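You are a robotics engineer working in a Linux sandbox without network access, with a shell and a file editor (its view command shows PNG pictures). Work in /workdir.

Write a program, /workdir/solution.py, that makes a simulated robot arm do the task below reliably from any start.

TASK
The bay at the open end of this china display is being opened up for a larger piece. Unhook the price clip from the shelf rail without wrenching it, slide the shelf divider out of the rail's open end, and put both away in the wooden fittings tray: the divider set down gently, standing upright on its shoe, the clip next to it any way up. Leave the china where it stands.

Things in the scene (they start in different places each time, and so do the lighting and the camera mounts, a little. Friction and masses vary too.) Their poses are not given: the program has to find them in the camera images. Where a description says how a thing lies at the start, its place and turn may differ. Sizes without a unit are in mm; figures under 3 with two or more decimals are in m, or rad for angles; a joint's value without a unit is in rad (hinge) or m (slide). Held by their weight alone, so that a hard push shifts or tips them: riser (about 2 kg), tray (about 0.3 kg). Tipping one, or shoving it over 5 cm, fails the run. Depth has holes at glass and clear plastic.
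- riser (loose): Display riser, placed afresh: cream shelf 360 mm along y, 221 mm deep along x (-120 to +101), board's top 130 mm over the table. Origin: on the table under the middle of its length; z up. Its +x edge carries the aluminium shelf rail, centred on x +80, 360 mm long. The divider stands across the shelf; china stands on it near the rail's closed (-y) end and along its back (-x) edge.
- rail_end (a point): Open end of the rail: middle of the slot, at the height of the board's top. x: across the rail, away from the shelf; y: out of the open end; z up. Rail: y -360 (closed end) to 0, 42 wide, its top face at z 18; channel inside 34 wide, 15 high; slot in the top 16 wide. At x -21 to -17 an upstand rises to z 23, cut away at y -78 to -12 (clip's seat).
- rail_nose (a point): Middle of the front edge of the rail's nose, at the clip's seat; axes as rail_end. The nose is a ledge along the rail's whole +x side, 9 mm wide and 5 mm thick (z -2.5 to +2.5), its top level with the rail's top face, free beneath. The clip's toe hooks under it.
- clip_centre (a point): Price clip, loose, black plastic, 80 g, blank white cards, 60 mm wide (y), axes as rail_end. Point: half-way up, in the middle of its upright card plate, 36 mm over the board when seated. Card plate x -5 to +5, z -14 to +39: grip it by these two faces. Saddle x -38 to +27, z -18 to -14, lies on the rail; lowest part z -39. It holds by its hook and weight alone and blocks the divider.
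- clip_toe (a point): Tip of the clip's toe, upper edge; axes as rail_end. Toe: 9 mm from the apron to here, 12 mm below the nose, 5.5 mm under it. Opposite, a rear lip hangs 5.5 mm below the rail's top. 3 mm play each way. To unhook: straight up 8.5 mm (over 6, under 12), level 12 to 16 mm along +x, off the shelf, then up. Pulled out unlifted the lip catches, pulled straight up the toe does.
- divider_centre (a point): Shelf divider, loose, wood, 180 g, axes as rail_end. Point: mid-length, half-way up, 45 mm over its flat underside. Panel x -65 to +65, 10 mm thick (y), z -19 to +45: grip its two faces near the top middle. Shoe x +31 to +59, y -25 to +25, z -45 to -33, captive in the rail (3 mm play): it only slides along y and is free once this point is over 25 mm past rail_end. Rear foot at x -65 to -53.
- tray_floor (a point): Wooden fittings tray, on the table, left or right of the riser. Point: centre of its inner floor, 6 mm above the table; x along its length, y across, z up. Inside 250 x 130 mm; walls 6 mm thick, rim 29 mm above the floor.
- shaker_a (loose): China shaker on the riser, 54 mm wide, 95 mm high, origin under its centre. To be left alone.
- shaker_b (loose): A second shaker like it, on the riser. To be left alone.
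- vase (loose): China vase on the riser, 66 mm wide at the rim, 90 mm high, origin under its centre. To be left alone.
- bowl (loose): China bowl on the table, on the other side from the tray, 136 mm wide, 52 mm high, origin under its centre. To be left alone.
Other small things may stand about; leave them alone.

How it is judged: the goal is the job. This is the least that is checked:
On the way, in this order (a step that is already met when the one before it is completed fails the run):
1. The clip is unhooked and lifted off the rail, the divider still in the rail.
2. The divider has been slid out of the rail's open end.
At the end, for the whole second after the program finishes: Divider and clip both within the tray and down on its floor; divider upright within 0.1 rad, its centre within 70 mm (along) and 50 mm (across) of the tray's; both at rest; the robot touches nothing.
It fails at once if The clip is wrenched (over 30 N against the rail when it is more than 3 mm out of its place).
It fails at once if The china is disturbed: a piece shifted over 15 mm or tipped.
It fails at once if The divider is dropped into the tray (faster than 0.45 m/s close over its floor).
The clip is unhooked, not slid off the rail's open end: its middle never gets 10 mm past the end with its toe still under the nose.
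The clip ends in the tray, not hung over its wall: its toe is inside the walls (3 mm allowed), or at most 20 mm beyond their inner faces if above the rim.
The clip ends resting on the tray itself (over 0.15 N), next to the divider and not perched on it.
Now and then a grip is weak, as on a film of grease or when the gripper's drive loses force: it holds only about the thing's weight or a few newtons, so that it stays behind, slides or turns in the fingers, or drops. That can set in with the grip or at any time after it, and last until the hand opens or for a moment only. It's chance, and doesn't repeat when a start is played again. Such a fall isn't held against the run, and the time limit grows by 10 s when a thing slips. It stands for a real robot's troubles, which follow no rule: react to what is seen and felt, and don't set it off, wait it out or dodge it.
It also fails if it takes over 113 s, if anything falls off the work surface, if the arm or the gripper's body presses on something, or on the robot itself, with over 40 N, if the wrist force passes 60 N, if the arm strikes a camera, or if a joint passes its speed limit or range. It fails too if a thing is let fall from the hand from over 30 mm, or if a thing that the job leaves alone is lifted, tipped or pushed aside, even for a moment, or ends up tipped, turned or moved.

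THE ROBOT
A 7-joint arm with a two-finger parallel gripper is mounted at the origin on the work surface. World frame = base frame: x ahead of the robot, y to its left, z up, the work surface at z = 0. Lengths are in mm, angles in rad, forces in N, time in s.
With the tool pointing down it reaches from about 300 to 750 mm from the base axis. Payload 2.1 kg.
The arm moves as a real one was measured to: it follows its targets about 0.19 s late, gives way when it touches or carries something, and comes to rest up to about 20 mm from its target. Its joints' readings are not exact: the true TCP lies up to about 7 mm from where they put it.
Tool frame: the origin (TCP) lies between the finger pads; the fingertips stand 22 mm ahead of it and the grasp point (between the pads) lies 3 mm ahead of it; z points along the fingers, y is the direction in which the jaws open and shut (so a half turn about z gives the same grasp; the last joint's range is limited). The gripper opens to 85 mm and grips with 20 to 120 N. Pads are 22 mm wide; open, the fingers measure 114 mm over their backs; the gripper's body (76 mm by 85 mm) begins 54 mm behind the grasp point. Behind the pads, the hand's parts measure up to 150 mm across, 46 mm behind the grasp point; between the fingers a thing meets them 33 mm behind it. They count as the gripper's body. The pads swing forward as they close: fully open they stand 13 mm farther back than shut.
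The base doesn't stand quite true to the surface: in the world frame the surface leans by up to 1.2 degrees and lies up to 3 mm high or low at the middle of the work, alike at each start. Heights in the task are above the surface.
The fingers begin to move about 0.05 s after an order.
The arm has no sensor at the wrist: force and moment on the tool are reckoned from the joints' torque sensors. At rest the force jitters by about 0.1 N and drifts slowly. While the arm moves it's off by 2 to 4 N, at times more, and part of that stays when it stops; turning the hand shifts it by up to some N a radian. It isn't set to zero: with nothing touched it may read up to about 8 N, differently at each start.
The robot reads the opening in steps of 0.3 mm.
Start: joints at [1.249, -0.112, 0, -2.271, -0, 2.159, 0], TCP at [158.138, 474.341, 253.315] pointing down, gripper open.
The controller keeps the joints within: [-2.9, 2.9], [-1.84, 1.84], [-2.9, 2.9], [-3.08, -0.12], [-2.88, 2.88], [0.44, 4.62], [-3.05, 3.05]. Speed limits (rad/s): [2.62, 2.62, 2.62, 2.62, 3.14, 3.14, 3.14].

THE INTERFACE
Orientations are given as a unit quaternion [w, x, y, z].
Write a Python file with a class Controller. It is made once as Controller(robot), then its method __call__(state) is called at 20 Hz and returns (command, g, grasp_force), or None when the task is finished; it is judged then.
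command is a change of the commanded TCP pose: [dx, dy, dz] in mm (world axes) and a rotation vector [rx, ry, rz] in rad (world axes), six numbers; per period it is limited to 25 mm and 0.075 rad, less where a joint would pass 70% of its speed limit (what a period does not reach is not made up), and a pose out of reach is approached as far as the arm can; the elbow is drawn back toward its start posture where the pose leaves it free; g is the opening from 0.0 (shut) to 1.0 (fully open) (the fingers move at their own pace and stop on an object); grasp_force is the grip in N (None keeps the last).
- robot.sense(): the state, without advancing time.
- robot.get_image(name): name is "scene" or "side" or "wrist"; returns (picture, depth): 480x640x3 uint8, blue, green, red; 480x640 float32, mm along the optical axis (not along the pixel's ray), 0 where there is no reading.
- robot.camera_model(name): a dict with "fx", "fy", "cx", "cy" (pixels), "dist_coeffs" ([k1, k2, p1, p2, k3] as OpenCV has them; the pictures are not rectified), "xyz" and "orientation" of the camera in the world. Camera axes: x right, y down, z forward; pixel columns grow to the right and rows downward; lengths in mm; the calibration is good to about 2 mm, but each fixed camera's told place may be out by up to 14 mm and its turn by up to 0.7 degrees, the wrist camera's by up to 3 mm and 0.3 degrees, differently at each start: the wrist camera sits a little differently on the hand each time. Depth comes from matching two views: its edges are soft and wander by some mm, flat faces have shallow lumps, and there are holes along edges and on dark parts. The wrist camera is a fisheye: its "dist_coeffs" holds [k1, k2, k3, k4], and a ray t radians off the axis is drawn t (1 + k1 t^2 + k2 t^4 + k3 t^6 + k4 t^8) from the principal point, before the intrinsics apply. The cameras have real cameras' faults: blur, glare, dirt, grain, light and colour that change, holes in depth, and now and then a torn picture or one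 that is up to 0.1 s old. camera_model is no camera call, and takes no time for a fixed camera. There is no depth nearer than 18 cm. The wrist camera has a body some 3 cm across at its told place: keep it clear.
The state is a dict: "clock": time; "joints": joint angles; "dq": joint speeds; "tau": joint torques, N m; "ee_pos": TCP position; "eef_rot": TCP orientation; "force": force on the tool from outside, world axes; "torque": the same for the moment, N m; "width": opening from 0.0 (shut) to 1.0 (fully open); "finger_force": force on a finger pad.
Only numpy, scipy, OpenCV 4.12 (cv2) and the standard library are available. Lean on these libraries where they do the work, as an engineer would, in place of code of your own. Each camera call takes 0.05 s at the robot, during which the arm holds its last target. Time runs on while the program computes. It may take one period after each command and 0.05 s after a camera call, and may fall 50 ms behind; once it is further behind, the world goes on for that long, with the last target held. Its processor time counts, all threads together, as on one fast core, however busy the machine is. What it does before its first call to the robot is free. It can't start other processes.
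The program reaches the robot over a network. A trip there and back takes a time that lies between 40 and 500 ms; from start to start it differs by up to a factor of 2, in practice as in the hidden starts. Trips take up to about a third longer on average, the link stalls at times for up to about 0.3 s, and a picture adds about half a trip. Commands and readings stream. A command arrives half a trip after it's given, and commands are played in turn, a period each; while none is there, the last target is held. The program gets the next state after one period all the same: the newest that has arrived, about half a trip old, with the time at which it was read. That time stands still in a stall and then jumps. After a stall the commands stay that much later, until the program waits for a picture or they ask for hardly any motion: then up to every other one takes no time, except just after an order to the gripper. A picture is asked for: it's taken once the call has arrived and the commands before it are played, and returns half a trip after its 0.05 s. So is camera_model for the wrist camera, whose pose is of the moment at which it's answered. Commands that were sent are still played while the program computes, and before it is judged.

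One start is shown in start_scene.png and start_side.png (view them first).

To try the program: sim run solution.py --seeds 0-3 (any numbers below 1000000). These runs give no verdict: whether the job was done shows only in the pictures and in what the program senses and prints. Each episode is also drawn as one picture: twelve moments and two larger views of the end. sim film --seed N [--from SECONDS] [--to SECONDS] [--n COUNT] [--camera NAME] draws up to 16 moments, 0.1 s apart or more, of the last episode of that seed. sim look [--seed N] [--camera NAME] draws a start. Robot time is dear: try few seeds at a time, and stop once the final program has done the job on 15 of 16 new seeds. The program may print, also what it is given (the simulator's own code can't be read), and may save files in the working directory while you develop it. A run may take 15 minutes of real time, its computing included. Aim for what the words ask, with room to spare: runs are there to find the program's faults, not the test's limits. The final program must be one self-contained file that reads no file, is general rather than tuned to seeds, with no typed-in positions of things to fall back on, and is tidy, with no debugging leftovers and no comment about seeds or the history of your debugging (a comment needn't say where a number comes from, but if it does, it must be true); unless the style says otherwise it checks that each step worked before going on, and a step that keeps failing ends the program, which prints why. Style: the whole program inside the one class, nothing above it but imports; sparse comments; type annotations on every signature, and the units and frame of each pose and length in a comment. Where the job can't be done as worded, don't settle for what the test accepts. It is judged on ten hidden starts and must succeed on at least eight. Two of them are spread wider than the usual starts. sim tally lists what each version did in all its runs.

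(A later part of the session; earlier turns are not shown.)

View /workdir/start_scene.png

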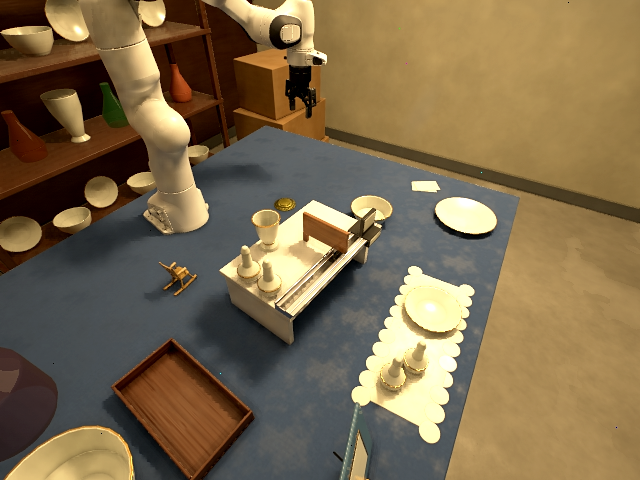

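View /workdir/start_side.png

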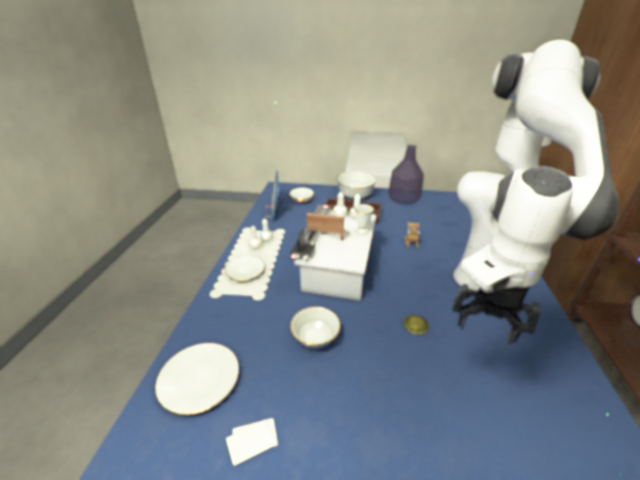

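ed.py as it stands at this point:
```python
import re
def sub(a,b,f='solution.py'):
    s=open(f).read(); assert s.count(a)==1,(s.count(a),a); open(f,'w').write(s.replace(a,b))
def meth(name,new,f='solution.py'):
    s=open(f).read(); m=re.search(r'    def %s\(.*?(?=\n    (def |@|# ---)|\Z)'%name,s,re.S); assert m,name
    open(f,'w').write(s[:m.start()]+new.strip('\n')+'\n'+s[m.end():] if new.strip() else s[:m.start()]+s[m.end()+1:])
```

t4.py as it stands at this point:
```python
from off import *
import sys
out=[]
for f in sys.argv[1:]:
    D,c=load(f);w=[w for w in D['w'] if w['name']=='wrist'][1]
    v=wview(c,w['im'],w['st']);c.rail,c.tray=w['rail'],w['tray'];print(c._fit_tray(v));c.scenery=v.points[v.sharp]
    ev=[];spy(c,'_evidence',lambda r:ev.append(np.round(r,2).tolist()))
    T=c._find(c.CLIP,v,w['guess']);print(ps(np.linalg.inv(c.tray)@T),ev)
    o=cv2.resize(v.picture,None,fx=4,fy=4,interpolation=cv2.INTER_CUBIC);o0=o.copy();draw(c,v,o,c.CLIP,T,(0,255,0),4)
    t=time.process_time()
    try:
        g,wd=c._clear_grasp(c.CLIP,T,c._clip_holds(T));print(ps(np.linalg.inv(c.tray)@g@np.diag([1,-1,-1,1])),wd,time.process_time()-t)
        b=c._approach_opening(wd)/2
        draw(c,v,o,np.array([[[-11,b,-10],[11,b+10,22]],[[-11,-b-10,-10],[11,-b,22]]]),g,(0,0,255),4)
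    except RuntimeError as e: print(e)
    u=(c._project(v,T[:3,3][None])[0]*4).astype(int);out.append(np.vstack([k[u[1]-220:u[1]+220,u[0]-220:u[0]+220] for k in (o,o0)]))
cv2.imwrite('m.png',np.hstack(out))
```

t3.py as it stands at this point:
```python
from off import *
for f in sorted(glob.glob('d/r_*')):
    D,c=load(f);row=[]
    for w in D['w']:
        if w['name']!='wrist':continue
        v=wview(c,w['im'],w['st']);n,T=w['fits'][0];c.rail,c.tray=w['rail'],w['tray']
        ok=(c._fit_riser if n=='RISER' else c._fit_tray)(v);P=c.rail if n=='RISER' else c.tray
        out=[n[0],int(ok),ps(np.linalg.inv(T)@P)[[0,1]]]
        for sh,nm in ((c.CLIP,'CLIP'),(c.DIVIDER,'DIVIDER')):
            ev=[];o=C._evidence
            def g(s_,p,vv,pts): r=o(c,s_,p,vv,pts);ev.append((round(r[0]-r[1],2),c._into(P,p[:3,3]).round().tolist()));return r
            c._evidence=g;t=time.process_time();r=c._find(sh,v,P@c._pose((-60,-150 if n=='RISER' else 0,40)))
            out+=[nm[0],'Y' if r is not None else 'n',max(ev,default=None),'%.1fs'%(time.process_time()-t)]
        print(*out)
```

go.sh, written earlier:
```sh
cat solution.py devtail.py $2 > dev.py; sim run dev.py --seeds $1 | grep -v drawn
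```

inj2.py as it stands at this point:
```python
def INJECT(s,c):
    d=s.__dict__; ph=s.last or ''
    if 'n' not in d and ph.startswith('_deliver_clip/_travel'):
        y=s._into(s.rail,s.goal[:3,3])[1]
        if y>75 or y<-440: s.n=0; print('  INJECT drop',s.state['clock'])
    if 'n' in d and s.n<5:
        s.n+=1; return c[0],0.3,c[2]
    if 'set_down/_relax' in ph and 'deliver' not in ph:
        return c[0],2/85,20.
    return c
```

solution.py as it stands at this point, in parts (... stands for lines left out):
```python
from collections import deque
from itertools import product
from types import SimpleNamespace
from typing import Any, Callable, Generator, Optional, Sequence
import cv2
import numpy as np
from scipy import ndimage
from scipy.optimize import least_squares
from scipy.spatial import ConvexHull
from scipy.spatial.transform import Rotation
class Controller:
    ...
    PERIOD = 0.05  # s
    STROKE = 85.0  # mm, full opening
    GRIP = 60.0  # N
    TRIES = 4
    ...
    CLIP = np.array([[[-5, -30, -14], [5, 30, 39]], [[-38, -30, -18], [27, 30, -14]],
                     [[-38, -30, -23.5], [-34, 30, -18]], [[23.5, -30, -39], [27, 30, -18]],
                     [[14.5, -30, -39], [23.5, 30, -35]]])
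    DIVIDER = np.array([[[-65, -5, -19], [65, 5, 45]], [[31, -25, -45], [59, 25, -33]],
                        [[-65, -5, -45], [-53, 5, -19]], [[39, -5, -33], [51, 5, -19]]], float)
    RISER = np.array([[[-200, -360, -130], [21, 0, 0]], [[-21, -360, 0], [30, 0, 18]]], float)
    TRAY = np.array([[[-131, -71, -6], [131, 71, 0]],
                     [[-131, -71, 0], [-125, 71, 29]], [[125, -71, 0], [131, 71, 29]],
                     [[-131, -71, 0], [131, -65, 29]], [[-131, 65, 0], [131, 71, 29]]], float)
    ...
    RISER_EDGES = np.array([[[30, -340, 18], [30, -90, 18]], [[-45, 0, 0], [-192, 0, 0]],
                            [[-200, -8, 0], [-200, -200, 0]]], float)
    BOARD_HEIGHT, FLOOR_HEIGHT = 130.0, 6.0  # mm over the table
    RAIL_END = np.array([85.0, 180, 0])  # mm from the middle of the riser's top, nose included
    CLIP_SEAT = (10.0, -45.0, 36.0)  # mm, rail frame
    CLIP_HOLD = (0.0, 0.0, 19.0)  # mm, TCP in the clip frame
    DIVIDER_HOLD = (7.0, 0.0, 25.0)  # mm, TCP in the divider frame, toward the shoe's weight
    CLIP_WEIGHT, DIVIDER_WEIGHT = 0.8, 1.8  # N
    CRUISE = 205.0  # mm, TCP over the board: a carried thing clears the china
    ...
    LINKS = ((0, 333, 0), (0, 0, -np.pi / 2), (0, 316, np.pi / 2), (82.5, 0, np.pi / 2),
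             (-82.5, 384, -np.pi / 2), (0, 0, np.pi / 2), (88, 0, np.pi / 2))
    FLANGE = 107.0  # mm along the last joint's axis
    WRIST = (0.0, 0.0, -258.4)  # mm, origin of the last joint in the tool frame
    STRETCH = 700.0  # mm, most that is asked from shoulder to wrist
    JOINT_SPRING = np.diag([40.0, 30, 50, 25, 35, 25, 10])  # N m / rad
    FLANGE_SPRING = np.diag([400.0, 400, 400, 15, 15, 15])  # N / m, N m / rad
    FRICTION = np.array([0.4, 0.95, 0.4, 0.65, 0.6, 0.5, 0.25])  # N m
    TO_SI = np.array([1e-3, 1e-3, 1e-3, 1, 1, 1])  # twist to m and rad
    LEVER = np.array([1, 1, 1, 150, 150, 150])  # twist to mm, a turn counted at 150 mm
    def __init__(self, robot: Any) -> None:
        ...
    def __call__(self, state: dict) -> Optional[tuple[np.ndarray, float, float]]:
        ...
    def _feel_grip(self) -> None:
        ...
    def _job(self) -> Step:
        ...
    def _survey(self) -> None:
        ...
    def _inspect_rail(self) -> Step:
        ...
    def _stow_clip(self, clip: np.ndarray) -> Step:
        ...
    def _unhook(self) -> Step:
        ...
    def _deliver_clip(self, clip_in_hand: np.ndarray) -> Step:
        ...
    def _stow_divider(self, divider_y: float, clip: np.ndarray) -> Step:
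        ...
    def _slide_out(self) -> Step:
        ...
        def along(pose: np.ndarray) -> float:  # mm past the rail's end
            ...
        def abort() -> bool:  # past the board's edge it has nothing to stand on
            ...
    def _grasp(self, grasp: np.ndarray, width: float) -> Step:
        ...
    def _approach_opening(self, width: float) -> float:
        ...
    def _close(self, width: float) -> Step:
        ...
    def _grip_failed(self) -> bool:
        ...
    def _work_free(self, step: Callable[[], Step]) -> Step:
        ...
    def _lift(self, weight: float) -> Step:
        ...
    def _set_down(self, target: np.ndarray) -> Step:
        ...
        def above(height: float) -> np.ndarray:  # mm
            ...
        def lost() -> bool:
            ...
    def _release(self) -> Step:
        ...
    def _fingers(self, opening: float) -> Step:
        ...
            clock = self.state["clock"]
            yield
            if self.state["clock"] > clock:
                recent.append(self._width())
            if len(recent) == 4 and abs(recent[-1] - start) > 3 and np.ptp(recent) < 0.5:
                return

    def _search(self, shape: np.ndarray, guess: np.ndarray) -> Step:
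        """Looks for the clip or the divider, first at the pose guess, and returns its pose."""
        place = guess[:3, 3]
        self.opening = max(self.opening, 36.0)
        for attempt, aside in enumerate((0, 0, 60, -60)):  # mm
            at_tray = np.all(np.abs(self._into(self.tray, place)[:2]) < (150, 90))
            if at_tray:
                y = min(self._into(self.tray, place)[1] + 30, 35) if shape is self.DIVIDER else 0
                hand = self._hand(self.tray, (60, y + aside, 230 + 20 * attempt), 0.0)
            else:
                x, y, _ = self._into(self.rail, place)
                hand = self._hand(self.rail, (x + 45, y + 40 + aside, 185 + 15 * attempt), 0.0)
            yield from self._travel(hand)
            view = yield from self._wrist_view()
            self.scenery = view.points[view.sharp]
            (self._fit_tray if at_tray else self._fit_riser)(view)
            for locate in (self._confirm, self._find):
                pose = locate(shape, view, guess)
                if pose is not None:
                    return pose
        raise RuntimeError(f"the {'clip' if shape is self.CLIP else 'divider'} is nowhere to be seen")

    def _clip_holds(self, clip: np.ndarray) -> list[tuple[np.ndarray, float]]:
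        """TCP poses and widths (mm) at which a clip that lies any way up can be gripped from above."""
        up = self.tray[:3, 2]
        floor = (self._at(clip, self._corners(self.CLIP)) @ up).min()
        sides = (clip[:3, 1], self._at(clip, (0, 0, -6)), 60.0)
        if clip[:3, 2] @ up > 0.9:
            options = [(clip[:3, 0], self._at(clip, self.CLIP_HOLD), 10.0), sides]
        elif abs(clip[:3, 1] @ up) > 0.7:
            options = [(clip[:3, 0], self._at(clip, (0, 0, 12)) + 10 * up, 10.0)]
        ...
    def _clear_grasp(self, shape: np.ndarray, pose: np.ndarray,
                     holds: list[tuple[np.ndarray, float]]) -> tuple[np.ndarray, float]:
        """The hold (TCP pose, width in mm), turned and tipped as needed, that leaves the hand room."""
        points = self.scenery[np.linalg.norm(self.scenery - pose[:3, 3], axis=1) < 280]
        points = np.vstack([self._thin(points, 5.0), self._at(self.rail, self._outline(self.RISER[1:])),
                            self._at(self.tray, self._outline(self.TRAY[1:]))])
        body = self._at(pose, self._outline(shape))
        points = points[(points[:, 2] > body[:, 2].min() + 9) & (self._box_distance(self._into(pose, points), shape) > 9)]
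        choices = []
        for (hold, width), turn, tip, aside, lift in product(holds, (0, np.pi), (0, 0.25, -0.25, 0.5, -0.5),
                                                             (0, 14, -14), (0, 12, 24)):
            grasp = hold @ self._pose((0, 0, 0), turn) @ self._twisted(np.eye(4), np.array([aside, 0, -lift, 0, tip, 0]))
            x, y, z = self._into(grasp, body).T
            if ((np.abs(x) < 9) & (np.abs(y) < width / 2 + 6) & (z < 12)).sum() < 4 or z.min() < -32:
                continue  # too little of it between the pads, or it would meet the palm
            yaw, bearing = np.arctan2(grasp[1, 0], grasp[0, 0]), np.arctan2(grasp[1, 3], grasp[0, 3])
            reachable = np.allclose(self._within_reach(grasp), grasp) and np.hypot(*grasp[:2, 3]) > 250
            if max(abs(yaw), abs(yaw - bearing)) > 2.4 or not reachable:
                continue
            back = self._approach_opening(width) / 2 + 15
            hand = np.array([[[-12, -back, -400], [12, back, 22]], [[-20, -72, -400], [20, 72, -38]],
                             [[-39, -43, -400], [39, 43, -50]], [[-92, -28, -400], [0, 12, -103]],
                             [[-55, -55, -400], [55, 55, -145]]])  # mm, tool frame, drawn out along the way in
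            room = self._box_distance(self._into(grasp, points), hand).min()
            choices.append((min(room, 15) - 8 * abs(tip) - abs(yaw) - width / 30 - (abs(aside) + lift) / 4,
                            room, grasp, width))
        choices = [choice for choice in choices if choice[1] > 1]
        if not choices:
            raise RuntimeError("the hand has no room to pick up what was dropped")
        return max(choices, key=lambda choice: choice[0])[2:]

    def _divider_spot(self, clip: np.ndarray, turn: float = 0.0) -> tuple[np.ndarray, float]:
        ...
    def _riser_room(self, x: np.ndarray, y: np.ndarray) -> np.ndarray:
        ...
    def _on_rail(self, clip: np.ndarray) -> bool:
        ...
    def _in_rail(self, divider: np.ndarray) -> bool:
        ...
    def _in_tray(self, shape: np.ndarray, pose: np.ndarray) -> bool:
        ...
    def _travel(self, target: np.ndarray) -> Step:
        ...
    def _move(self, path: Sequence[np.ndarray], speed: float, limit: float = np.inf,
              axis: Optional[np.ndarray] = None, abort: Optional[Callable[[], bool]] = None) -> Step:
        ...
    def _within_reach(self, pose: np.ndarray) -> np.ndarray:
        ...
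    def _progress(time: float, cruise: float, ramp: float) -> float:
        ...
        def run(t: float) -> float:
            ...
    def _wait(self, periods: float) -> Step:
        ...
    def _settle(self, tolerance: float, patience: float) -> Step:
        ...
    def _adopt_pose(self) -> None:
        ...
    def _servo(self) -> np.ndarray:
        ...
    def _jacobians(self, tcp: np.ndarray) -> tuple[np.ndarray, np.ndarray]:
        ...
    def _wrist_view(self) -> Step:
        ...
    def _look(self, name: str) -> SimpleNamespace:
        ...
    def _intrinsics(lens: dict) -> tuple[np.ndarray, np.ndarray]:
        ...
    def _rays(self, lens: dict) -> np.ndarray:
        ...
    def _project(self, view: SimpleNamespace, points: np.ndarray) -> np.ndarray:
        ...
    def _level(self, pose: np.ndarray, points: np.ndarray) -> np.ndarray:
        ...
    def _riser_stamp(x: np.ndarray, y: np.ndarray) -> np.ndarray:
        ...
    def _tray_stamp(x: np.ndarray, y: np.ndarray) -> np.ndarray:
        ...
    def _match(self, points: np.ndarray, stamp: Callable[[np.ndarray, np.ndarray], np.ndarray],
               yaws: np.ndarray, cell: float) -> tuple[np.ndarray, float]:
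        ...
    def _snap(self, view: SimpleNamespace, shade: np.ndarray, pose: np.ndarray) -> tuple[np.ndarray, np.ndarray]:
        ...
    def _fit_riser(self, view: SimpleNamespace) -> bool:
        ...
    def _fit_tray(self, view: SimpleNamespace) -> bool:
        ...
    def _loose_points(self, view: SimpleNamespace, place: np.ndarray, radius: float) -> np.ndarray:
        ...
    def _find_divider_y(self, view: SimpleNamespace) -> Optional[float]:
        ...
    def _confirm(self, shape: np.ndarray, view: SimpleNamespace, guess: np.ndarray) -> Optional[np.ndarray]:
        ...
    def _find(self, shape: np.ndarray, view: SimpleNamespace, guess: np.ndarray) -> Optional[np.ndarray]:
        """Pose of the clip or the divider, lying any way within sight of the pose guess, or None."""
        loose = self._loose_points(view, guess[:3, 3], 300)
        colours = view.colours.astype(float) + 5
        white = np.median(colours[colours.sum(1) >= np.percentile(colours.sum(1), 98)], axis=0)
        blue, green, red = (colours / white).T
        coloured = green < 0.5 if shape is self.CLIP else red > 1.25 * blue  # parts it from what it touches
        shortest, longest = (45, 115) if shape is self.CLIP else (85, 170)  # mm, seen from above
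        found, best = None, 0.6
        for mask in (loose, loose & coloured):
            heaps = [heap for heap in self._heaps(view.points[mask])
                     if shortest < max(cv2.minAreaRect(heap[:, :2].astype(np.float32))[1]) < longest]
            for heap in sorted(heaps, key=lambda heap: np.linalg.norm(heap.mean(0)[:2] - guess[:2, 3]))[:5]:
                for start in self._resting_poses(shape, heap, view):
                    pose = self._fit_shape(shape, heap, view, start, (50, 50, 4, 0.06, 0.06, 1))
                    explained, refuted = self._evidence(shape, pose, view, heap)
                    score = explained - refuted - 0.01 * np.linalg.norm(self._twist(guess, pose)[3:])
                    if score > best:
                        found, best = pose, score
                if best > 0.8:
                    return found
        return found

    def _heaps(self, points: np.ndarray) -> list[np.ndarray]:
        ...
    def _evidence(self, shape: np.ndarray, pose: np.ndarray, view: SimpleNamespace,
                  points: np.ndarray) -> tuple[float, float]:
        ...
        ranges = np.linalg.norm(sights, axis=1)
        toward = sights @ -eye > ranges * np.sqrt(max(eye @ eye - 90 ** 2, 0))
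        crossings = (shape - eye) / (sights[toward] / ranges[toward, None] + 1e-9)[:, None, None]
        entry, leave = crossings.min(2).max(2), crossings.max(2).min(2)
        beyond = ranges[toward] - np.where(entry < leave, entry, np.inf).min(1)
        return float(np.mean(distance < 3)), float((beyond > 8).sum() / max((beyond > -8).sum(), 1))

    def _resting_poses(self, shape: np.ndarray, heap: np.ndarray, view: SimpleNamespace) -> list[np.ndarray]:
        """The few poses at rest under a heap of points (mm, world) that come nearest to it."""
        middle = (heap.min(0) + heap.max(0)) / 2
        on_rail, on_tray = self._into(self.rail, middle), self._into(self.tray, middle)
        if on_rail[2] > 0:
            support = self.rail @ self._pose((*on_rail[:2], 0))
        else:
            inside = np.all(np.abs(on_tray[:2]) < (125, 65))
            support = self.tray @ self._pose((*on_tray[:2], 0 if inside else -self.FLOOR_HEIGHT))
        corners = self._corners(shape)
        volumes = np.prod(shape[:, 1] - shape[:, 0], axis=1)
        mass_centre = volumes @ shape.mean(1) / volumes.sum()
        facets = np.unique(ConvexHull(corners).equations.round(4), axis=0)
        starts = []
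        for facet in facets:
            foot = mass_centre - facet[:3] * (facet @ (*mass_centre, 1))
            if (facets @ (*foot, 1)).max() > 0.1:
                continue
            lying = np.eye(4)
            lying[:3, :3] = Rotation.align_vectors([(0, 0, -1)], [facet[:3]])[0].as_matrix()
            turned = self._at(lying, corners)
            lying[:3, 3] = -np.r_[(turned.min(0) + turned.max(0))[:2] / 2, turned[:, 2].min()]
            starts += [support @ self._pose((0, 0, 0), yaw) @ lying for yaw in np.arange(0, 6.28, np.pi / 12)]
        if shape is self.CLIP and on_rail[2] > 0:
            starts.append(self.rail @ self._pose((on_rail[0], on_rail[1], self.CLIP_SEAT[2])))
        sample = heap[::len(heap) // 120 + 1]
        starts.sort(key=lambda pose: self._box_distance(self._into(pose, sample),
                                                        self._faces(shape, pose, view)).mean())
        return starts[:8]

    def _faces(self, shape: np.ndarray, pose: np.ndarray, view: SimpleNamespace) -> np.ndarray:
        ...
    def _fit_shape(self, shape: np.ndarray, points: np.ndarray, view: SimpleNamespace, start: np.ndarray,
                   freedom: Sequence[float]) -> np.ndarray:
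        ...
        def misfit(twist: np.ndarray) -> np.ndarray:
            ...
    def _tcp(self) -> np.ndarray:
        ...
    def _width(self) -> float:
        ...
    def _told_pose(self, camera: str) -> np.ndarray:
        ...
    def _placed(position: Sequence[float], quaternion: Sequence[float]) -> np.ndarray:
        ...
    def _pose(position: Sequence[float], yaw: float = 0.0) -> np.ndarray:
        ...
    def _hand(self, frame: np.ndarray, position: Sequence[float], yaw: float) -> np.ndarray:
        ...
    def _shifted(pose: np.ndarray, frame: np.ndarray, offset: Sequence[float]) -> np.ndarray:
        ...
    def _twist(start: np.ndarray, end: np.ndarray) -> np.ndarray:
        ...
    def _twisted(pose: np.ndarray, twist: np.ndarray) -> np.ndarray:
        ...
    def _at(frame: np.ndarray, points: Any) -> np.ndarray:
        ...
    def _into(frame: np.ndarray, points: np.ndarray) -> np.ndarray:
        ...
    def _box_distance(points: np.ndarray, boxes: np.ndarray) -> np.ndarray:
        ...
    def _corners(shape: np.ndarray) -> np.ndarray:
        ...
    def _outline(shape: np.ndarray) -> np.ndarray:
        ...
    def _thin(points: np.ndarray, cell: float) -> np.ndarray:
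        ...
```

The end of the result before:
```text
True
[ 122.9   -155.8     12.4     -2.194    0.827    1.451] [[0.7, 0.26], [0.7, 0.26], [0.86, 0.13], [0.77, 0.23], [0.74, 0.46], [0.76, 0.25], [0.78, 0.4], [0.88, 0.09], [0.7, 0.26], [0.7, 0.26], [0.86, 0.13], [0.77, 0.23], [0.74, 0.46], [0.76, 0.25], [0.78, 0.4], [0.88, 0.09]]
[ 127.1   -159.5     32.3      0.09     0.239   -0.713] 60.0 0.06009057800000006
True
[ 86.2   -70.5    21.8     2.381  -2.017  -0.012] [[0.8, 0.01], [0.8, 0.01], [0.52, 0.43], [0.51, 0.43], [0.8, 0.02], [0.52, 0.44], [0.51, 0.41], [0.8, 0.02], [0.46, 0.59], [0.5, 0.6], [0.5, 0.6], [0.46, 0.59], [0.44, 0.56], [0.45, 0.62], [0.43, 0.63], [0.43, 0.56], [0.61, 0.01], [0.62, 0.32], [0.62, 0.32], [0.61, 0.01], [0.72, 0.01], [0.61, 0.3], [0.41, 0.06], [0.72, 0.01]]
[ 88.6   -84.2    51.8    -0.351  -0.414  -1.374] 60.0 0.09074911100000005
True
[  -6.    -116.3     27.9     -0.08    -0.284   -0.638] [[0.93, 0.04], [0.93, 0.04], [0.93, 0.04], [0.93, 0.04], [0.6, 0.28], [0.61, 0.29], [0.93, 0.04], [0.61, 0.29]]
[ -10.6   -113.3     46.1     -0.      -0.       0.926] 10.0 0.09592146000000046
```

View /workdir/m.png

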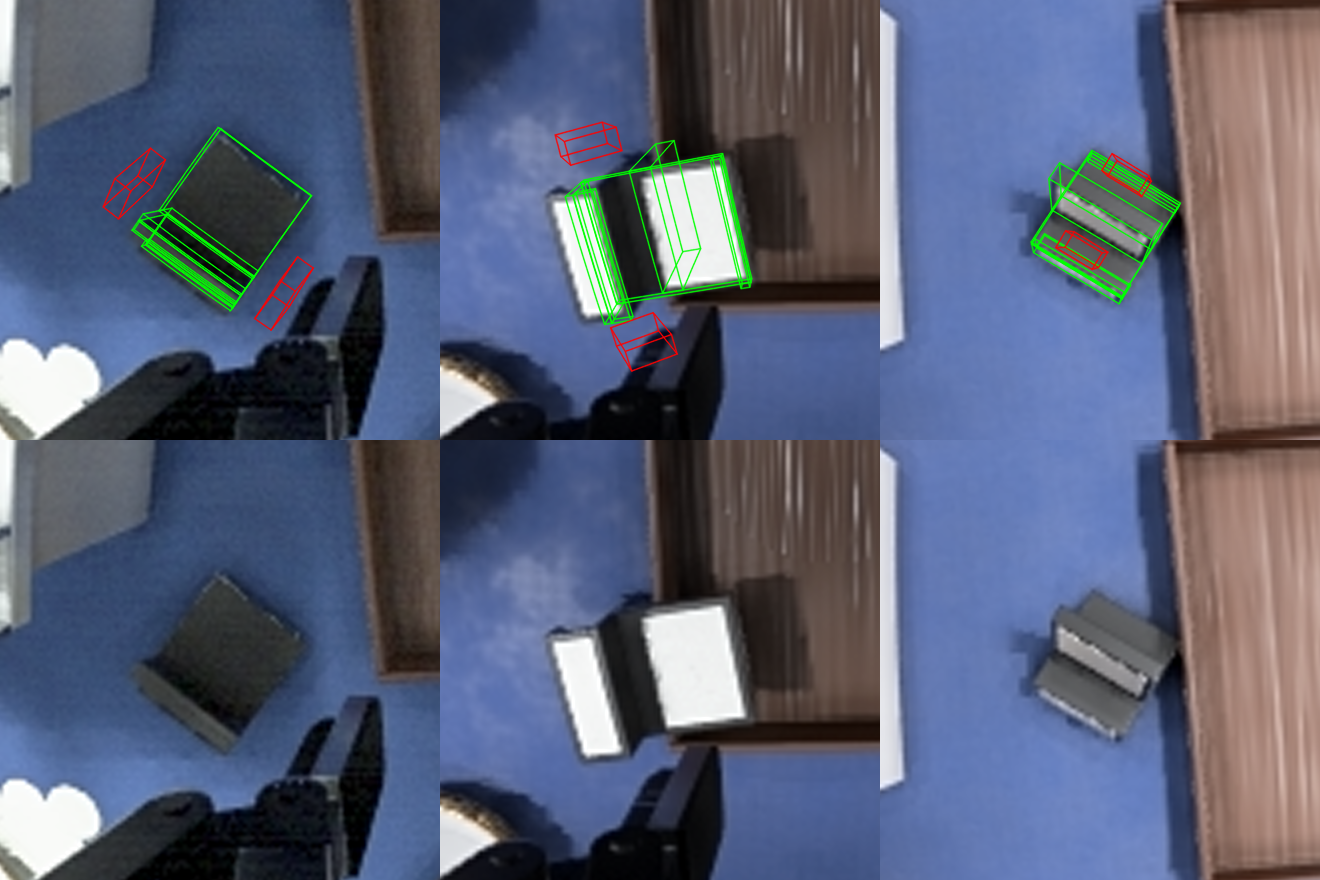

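```bash
cd /workdir; cat > e6.py <<'E'
from ed import *
meth('_resting_poses','''
    def _resting_poses(self, shape: np.ndarray, heap: np.ndarray, view: SimpleNamespace) -> list[np.ndarray]:
        """The few poses, lying flat or propped up, that come nearest to a heap of points (mm, world)."""
        summit = np.r_[(heap.min(0) + heap.max(0))[:2] / 2, np.percentile(heap[:, 2], 98)]
        frame = self.rail @ self._pose(self._into(self.rail, summit))
        corners = self._corners(shape)
        downs = np.vstack([ConvexHull(corners).equations[:, :3], np.eye(3), -np.eye(3)])
        starts = []
        for down in np.unique(downs.round(1) + 0.0, axis=0):
            lying = np.eye(4)
            lying[:3, :3] = Rotation.align_vectors([(0, 0, -1)], [down])[0].as_matrix()
            turned = self._at(lying, corners)
            lying[:3, 3] = -np.r_[(turned.min(0) + turned.max(0))[:2] / 2, turned[:, 2].max()]
            starts += [frame @ self._pose((0, 0, 0), yaw) @ lying for yaw in np.arange(0, 6.28, np.pi / 12)]
        sample = heap[::len(heap) // 120 + 1]
        starts.sort(key=lambda pose: self._box_distance(self._into(pose, sample),
                                                        self._faces(shape, pose, view)).mean())
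        return starts[:12]
''')
sub("(50, 50, 4, 0.06, 0.06, 1))","(50, 50, 10, 0.06, 0.06, 1))")
sub("""        points = np.vstack([self._thin(points, 5.0), self._at(self.rail, self._outline(self.RISER[1:])),
                            self._at(self.tray, self._outline(self.TRAY[1:]))])
""","""        points = np.vstack([self._thin(points, 5.0), self._at(self.tray, self._outline(self.TRAY[1:]))])
        if self._into(self.rail, pose[:3, 3])[2] < 0:  # beside the riser, whose china may be too near to have depth
            tops = np.array([[[-200, -360, z], [30, 0, z]] for z in (0, 95)])  # mm, rail frame
            points = np.vstack([points, self._at(self.rail, self._outline(tops))])
""")
meth('_search','''
    def _search(self, shape: np.ndarray, guess: np.ndarray) -> Step:
        """Looks for the clip or the divider, first at the pose guess, and returns its pose."""
        self.opening = max(self.opening, 36.0)
        on_rail, on_tray = self._into(self.rail, guess[:3, 3]), self._into(self.tray, guess[:3, 3])
        off_riser = self._box_distance(on_rail[None, :2], self.RISER[..., :2])[0]
        off_tray = self._box_distance(on_tray[None, :2], self.TRAY[..., :2])[0]
        for attempt, aside in enumerate((0, 0, 60, -60)):  # mm
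            if off_tray < 15:
                y = min(on_tray[1] + 30, 35) if shape is self.DIVIDER else 0
                hand = self._hand(self.tray, (60, y + aside, 230 + 20 * attempt), 0.0)
            else:
                hand = self._hand(self.rail, (on_rail[0] + 45, on_rail[1] + 40 + aside, 185 + 15 * attempt), 0.0)
            yield from self._travel(hand)
            view = yield from self._wrist_view()
            self.scenery = view.points[view.sharp]
            if off_riser < 15:
                self._fit_riser(view)
            elif off_tray < 130:
                self._fit_tray(view)
            for locate in (self._confirm, self._find):
                pose = locate(shape, view, guess)
                if pose is not None:
                    return pose
        raise RuntimeError(f"the {'clip' if shape is self.CLIP else 'divider'} is nowhere to be seen")
''')
sub("if off_riser < 15:","if off_riser < min(15, off_tray):")
sub("""        self.opening = max(self.opening, 36.0)
""","""        self.opening = 36.0 if self.opening < 36 else 55.0
""")
sub("""        self.opening = 36.0 if self.opening < 36 else 55.0
""","""        self.opening = max(self.opening, 36.0)
""")
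E
python3 e6.py; OMP_NUM_THREADS=1 python3 t4.py d/r_9058783252.pkl d/r_8986600324.pkl d/r_8975886190.pkl | cut -c1-250;  OMP_NUM_THREADS=1 OPENBLAS_NUM_THREADS=1 python3 t3.py | cut -c1-110 | tail -42
cat > inj3.py <<'E'
def INJECT(s,c):
    d=s.__dict__; ph=s.last or ''
    if 'm' not in d and 'unhook' in ph and s._into(s.rail,s.goal[:3,3])[2]>72: s.m=0; print('  INJECT clip let go',s.state['clock'])
    if 'm' in d and s.m<4:
        s.m+=1; return c[0],0.2,c[2]
    if 'n' not in d and ph.startswith('_set_down/_travel'):
        y=s._into(s.rail,s.goal[:3,3])[1]
        if y>100 or y<-440: s.n=0; print('  INJECT drop',s.state['clock'])
    if 'n' in d and s.n<5:
        s.n+=1; return c[0],0.2,c[2]
    return c
E
sh go.sh 11-13 inj3.py
```

```text
True
[ 120.1   -153.4     10.8     -2.351    0.693    1.608] [[0.69, 0.26], [0.51, 0.4], [0.61, 0.31], [0.69, 0.24], [0.85, 0.15], [0.55, 0.6], [0.65, 0.29], [0.7, 0.38], [0.76, 0.24], [0.68, 0.27], [0.69, 0.37], [0.64, 0.3], [0.69, 0.26], [0.51, 0.4], [0
[ 125.    -156.      28.6      0.064    0.244   -0.511] 60.0 0.07563138700000005
True
[ 86.2   -69.     34.4    -1.116  -1.251  -1.122] [[0.94, 0.01], [0.94, 0.01], [0.94, 0.01], [0.8, 0.02], [0.94, 0.01], [0.94, 0.03], [0.8, 0.01], [0.8, 0.02], [0.94, 0.03], [0.94, 0.01], [0.8, 0.01], [0.88, 0.1]]
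[ 86.9   -74.9    58.3     0.      0.     -1.452] 60.0 0.08735220999999971
True
[  -5.5  -115.6    27.8    -0.09   -0.28   -0.64] [[0.93, 0.04], [0.93, 0.04], [0.93, 0.04], [0.61, 0.29], [0.61, 0.29], [0.6, 0.3], [0.93, 0.04], [0.94, 0.03], [0.64, 0.28], [0.65, 0.27], [0.56, 0.27], [0.6, 0.29]]
[  -9.9   -112.4     46.      -0.      -0.       0.926] 10.0 0.1479003160000003
R 1 [ 0. -0.] C n (0.53, [160.0, -35.0, -128.0]) 1.4s D Y (0.92, [-46.0, -184.0, 45.0]) 0.3s
T 1 [ 0.1 -0.6] C Y (0.9, [-76.0, 4.0, 34.0]) 0.4s D Y (0.93, [39.0, -14.0, 45.0]) 0.4s
R 1 [ 0.1 -0. ] C Y (0.98, [9.0, -44.0, 36.0]) 0.9s D Y (0.84, [-46.0, -175.0, 25.0]) 2.1s
T 1 [-0.2 -0.3] C n (0.45, [132.0, -224.0, -17.0]) 0.5s D n (0.12, [110.0, -213.0, -42.0]) 0.4s
T 1 [-0.1 -0.4] C Y (0.9, [-77.0, 2.0, 34.0]) 0.4s D n (0.36, [114.0, -209.0, -40.0]) 1.2s
R 1 [0. 0.] C n (-0.05, [-163.0, -226.0, 59.0]) 1.0s D Y (0.91, [-47.0, -175.0, 45.0]) 0.4s
T 1 [ 0.1 -0.4] C Y (0.86, [-78.0, 2.0, 33.0]) 0.4s D Y (0.89, [40.0, -21.0, 45.0]) 0.4s
R 1 [0.1 0.2] C Y (0.98, [9.0, -43.0, 36.0]) 0.4s D Y (0.8, [-46.0, -215.0, 12.0]) 1.3s
T 1 [-0.5 -0.7] C n (0.23, [-246.0, -160.0, -23.0]) 0.4s D n None 0.0s
T 1 [-0.1 -0. ] C Y (0.92, [-75.0, 0.0, 34.0]) 0.4s D n None 0.0s
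R 1 [0. 0.] C n (0.45, [-301.0, -43.0, -153.0]) 0.9s D Y (0.9, [-44.0, -214.0, 45.0]) 0.4s
T 1 [-0.  -0.1] C Y (0.91, [-74.0, 0.0, 33.0]) 0.4s D Y (0.86, [44.0, 20.0, 45.0]) 0.4s
R 1 [0. 0.] C Y (0.95, [10.0, -46.0, 36.0]) 1.4s D Y (0.86, [-47.0, -153.0, 35.0]) 0.5s
T 1 [-6.1 -0.7] C n None 0.1s D n None 0.0s
T 1 [-0.2 -0.1] C Y (0.92, [-68.0, -9.0, 34.0]) 0.6s D n None 0.0s
R 1 [0. 0.] C n (0.2, [-62.0, -325.0, 50.0]) 2.4s D Y (0.88, [-41.0, -153.0, 45.0]) 0.6s
T 1 [-0.2 -0.5] C Y (0.67, [-69.0, -0.0, 32.0]) 1.8s D Y (0.86, [43.0, 6.0, 45.0]) 0.6s
R 1 [0. 0.] C Y (0.97, [10.0, -44.0, 36.0]) 0.7s D Y (0.83, [-41.0, -190.0, 36.0]) 1.0s
T 1 [-0.4  0.4] C n (0.2, [-164.0, -149.0, -22.0]) 0.6s D n None 0.1s
T 1 [-0.  -0.1] C Y (0.91, [-75.0, -11.0, 34.0]) 0.7s D n None 0.1s
R 1 [0.  0.1] C Y (0.83, [-274.0, 85.0, -131.0]) 3.8s D Y (0.88, [-44.0, -190.0, 45.0]) 0.5s
T 1 [ 0.2 -0.2] C Y (0.88, [-75.0, -10.0, 34.0]) 0.7s D Y (0.86, [39.0, 15.0, 45.0]) 0.4s
R 1 [-0.1  0.1] C Y (0.96, [10.0, -43.0, 36.0]) 1.0s D Y (0.8, [-45.0, -192.0, 32.0]) 0.6s
T 1 [-0.5 -0.4] C n (0.44, [15.0, 180.0, 120.0]) 0.9s D n (-0.0, [10.0, 166.0, 116.0]) 0.5s
T 1 [ 0.5 -0.3] C Y (0.92, [-77.0, -5.0, 34.0]) 0.4s D n (0.52, [-40.0, -139.0, 23.0]) 0.4s
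R 1 [0. 0.] C n (0.23, [-116.0, -330.0, 45.0]) 1.6s D Y (0.91, [-43.0, -192.0, 45.0]) 0.4s
T 1 [ 0.2 -0.6] C Y (0.86, [-76.0, 1.0, 32.0]) 0.4s D Y (0.88, [35.0, 17.0, 45.0]) 0.4s
R 1 [0. 0.] C Y (0.98, [9.0, -43.0, 36.0]) 0.8s D Y (0.83, [-42.0, -188.0, 31.0]) 0.5s
T 1 [-0.2 -0.3] C n (0.46, [116.0, -239.0, -9.0]) 1.0s D n (0.43, [93.0, -249.0, -37.0]) 1.4s
T 1 [-0.3 -0.3] C Y (0.91, [-77.0, -1.0, 33.0]) 0.4s D n (0.31, [133.0, -255.0, -5.0]) 1.0s
R 1 [0. 0.] C n (-0.31, [-155.0, -253.0, 53.0]) 0.6s D Y (0.93, [-45.0, -188.0, 45.0]) 0.4s
T 1 [-0.  -0.9] C Y (0.89, [-77.0, -1.0, 34.0]) 0.4s D Y (0.92, [40.0, -22.0, 45.0]) 0.5s
R 1 [-0.  0.] C Y (0.98, [9.0, -44.0, 36.0]) 1.0s D Y (0.91, [-45.0, -151.0, 41.0]) 0.5s
R 0 [-0.  0.] C Y (0.91, [-60.0, 127.0, -95.0]) 1.8s D Y (0.89, [-44.0, -148.0, 45.0]) 0.4s
R 1 [0. 0.] C Y (0.98, [10.0, -46.0, 36.0]) 1.0s D Y (0.86, [-45.0, -161.0, 35.0]) 0.5s
T 1 [0. 0.] C Y (0.93, [87.0, -69.0, 34.0]) 0.4s D n (-0.05, [11.0, 151.0, 97.0]) 0.6s
R 1 [0. 0.] C Y (0.96, [10.0, -44.0, 36.0]) 0.8s D Y (0.87, [-45.0, -178.0, 36.0]) 0.5s
T 1 [-0. -0.] C Y (0.7, [120.0, -153.0, 11.0]) 1.3s D n None 0.0s
T 1 [ 0. -0.] C n (0.53, [162.0, 164.0, -31.0]) 0.4s D n None 0.0s
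T 1 [0. 0.] C Y (0.9, [-57.0, 4.0, 20.0]) 0.5s D n (0.08, [-25.0, 26.0, 10.0]) 0.6s
R 1 [0. 0.] C Y (0.65, [-131.0, 103.0, -136.0]) 3.6s D Y (0.93, [-43.0, -178.0, 45.0]) 0.4s
T 1 [0. 0.] C Y (0.96, [-58.0, -1.0, 24.0]) 0.6s D Y (0.85, [51.0, -24.0, 45.0]) 1.1s
seed 11: ran (56.43 s, 2.09 s of it while the program computed)
  peaks (forces smoothed over 0.04 s; joint_speed as a share of its limit): {'wrist_N': 16.77, 'joint_speed': 0.43}
  printed:
      4.5 riser True [546.2, 262.4, 132.8, -0.004, 0.003, -0.151] [0.87, 1.0, 1.0]
      4.5 confirm CLIP [9.9, -43.9, 36.0, -0.009, 0.006, -0.009] [(0.96, 0.0)]
      INJECT clip let go 13.075
    The grip on the clip went weak.
      25.9 tray True [485.8, 435.6, 9.5, 0.003, -0.006, 0.061]
      38.0 tray True [485.7, 435.0, 8.6, 0.002, -0.005, 0.062]
      38.0 confirm CLIP None [(0.44, 0.4)]
      38.0 find CLIP [-70.3, -5.8, 33.5, -0.221, -0.242, -1.563] [(0.96, 0.01), (0.96, 0.01)]
      41.6 riser True [548.9, 260.5, 131.9, -0.004, -0.002, -0.145] [0.93, 1.0, 1.0]
      41.6 confirm DIVIDER [-45.5, -178.2, 44.7, 0.006, 0.003, 0.002] [(0.96, 0.02)]
      INJECT drop 51.7917
    The thing slipped out of the fingers.
      54.7 tray True [486.0, 434.0, 8.3, 0.001, -0.006, 0.058]
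      54.7 confirm DIVIDER None []
      54.7 find DIVIDER [43.0, -133.6, 9.8, 1.807, -0.215, -0.168] [(0.95, 0.02), (0.95, 0.02)]
    The divider is not standing in the tray: taking it again.
    Stopped: the divider has fallen over and cannot be gripped by its faces
      WEAK 13.4-13.7 _work_free/_unhook/_move 0.0
      WEAK 52.0-52.4 _set_down/_travel/_move 0.0
    log d/r_9397234824.pkl lag 9.4
seed 12: ran (68.08 s, 2.16 s of it while the program computed)
  peaks (forces smoothed over 0.04 s; joint_speed as a share of its limit): {'wrist_N': 16.0, 'joint_speed': 0.26}
  printed:
      5.5 riser True [598.0, 150.7, 135.7, -0.006, -0.002, -0.108] [0.9, 1.0, 0.9]
      5.5 confirm CLIP [9.9, -45.3, 36.0, -0.002, 0.008, -0.005] [(0.97, 0.01)]
    The grip on the clip went weak.
      INJECT clip let go 15.4
    The grip on the clip went weak.
    The grip on the clip went weak.
      34.4 tray True [479.2, -360.8, 12.9, -0.015, 0.008, 0.078]
      47.6 tray True [478.9, -361.8, 13.1, -0.019, 0.009, 0.079]
      47.6 confirm CLIP None [(0.55, 0.42)]
      47.6 find CLIP [-76.0, 1.6, 33.6, -0.216, -0.231, -1.569] [(0.93, 0.02), (0.93, 0.02)]
      51.7 riser True [597.1, 148.6, 133.7, -0.015, 0.0, -0.108] [0.93, 1.0, 0.8]
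      51.7 confirm DIVIDER [-45.5, -159.5, 44.5, 0.01, -0.0, 0.004] [(0.94, 0.03)]
      INJECT drop 63.975
    The thing slipped out of the fingers.
      66.2 tray True [478.4, -361.5, 13.2, -0.016, 0.008, 0.078]
      66.2 confirm DIVIDER None []
      66.2 find DIVIDER [19.8, 7.0, 16.1, 1.82, -0.075, -0.059] [(0.92, 0.02), (0.91, 0.02)]
    The divider is not standing in the tray: taking it again.
    Stopped: the divider has fallen over and cannot be gripped by its faces
      WEAK 11.0-11.2 _work_free/_unhook/_move 5.2
      WEAK 15.8-16.0 _work_free/_unhook/_move 0.0
      WEAK 21.4-21.6 _work_free/_unhook/_move 5.6
      WEAK 64.3-64.7 _set_down/_travel/_move 0.0
    log d/r_9410579602.pkl lag 11.1
seed 13: ran (78.4 s, 2.18 s of it while the program computed)
  peaks (forces smoothed over 0.04 s; joint_speed as a share of its limit): {'wrist_N': 16.78, 'joint_speed': 0.41}
  printed:
      5.3 riser True [597.7, 87.2, 134.4, -0.011, 0.002, -0.082] [0.93, 1.0, 0.97]
      5.3 confirm CLIP [9.9, -42.8, 36.0, -0.004, 0.004, -0.007] [(0.97, 0.01)]
      INJECT clip let go 14.1167
    The grip on the clip went weak.
      28.5 tray True [550.3, 333.7, 10.7, -0.002, -0.001, 0.013]
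      40.6 tray True [550.8, 333.6, 10.5, -0.003, -0.001, 0.014]
      40.6 confirm CLIP None [(0.46, 0.42)]
      40.6 find CLIP [-74.7, -6.6, 33.8, -0.232, -0.222, -1.565] [(0.92, 0.01), (0.92, 0.01)]
      44.3 riser True [597.9, 89.1, 133.2, -0.009, 0.005, -0.077] [0.93, 1.0, 0.93]
      44.3 confirm DIVIDER [-46.9, -151.0, 45.0, 0.006, -0.003, 0.001] [(0.96, 0.02)]
      INJECT drop 54.3917
    The thing slipped out of the fingers.
      57.5 tray True [551.6, 332.8, 9.4, -0.004, -0.0, 0.01]
      57.5 confirm DIVIDER None []
      57.5 find DIVIDER [-11.4, -138.4, 39.5, 0.011, -0.002, 0.001] [(0.89, 0.06), (0.89, 0.06)]
    The divider is not standing in the tray: taking it again.
      76.8 tray True [551.7, 333.8, 11.5, -0.002, -0.003, 0.015]
      76.8 confirm DIVIDER [40.3, -17.8, 45.1, 0.007, 0.004, -0.002] [(0.91, 0.04)]
    Done: the divider and the clip are in the tray.
      WEAK 14.6-14.8 _work_free/_unhook/_move 0.0
      WEAK 54.8-55.1 _set_down/_travel/_move 0.0
    log d/r_9421691319.pkl lag 10.1
3 run
```

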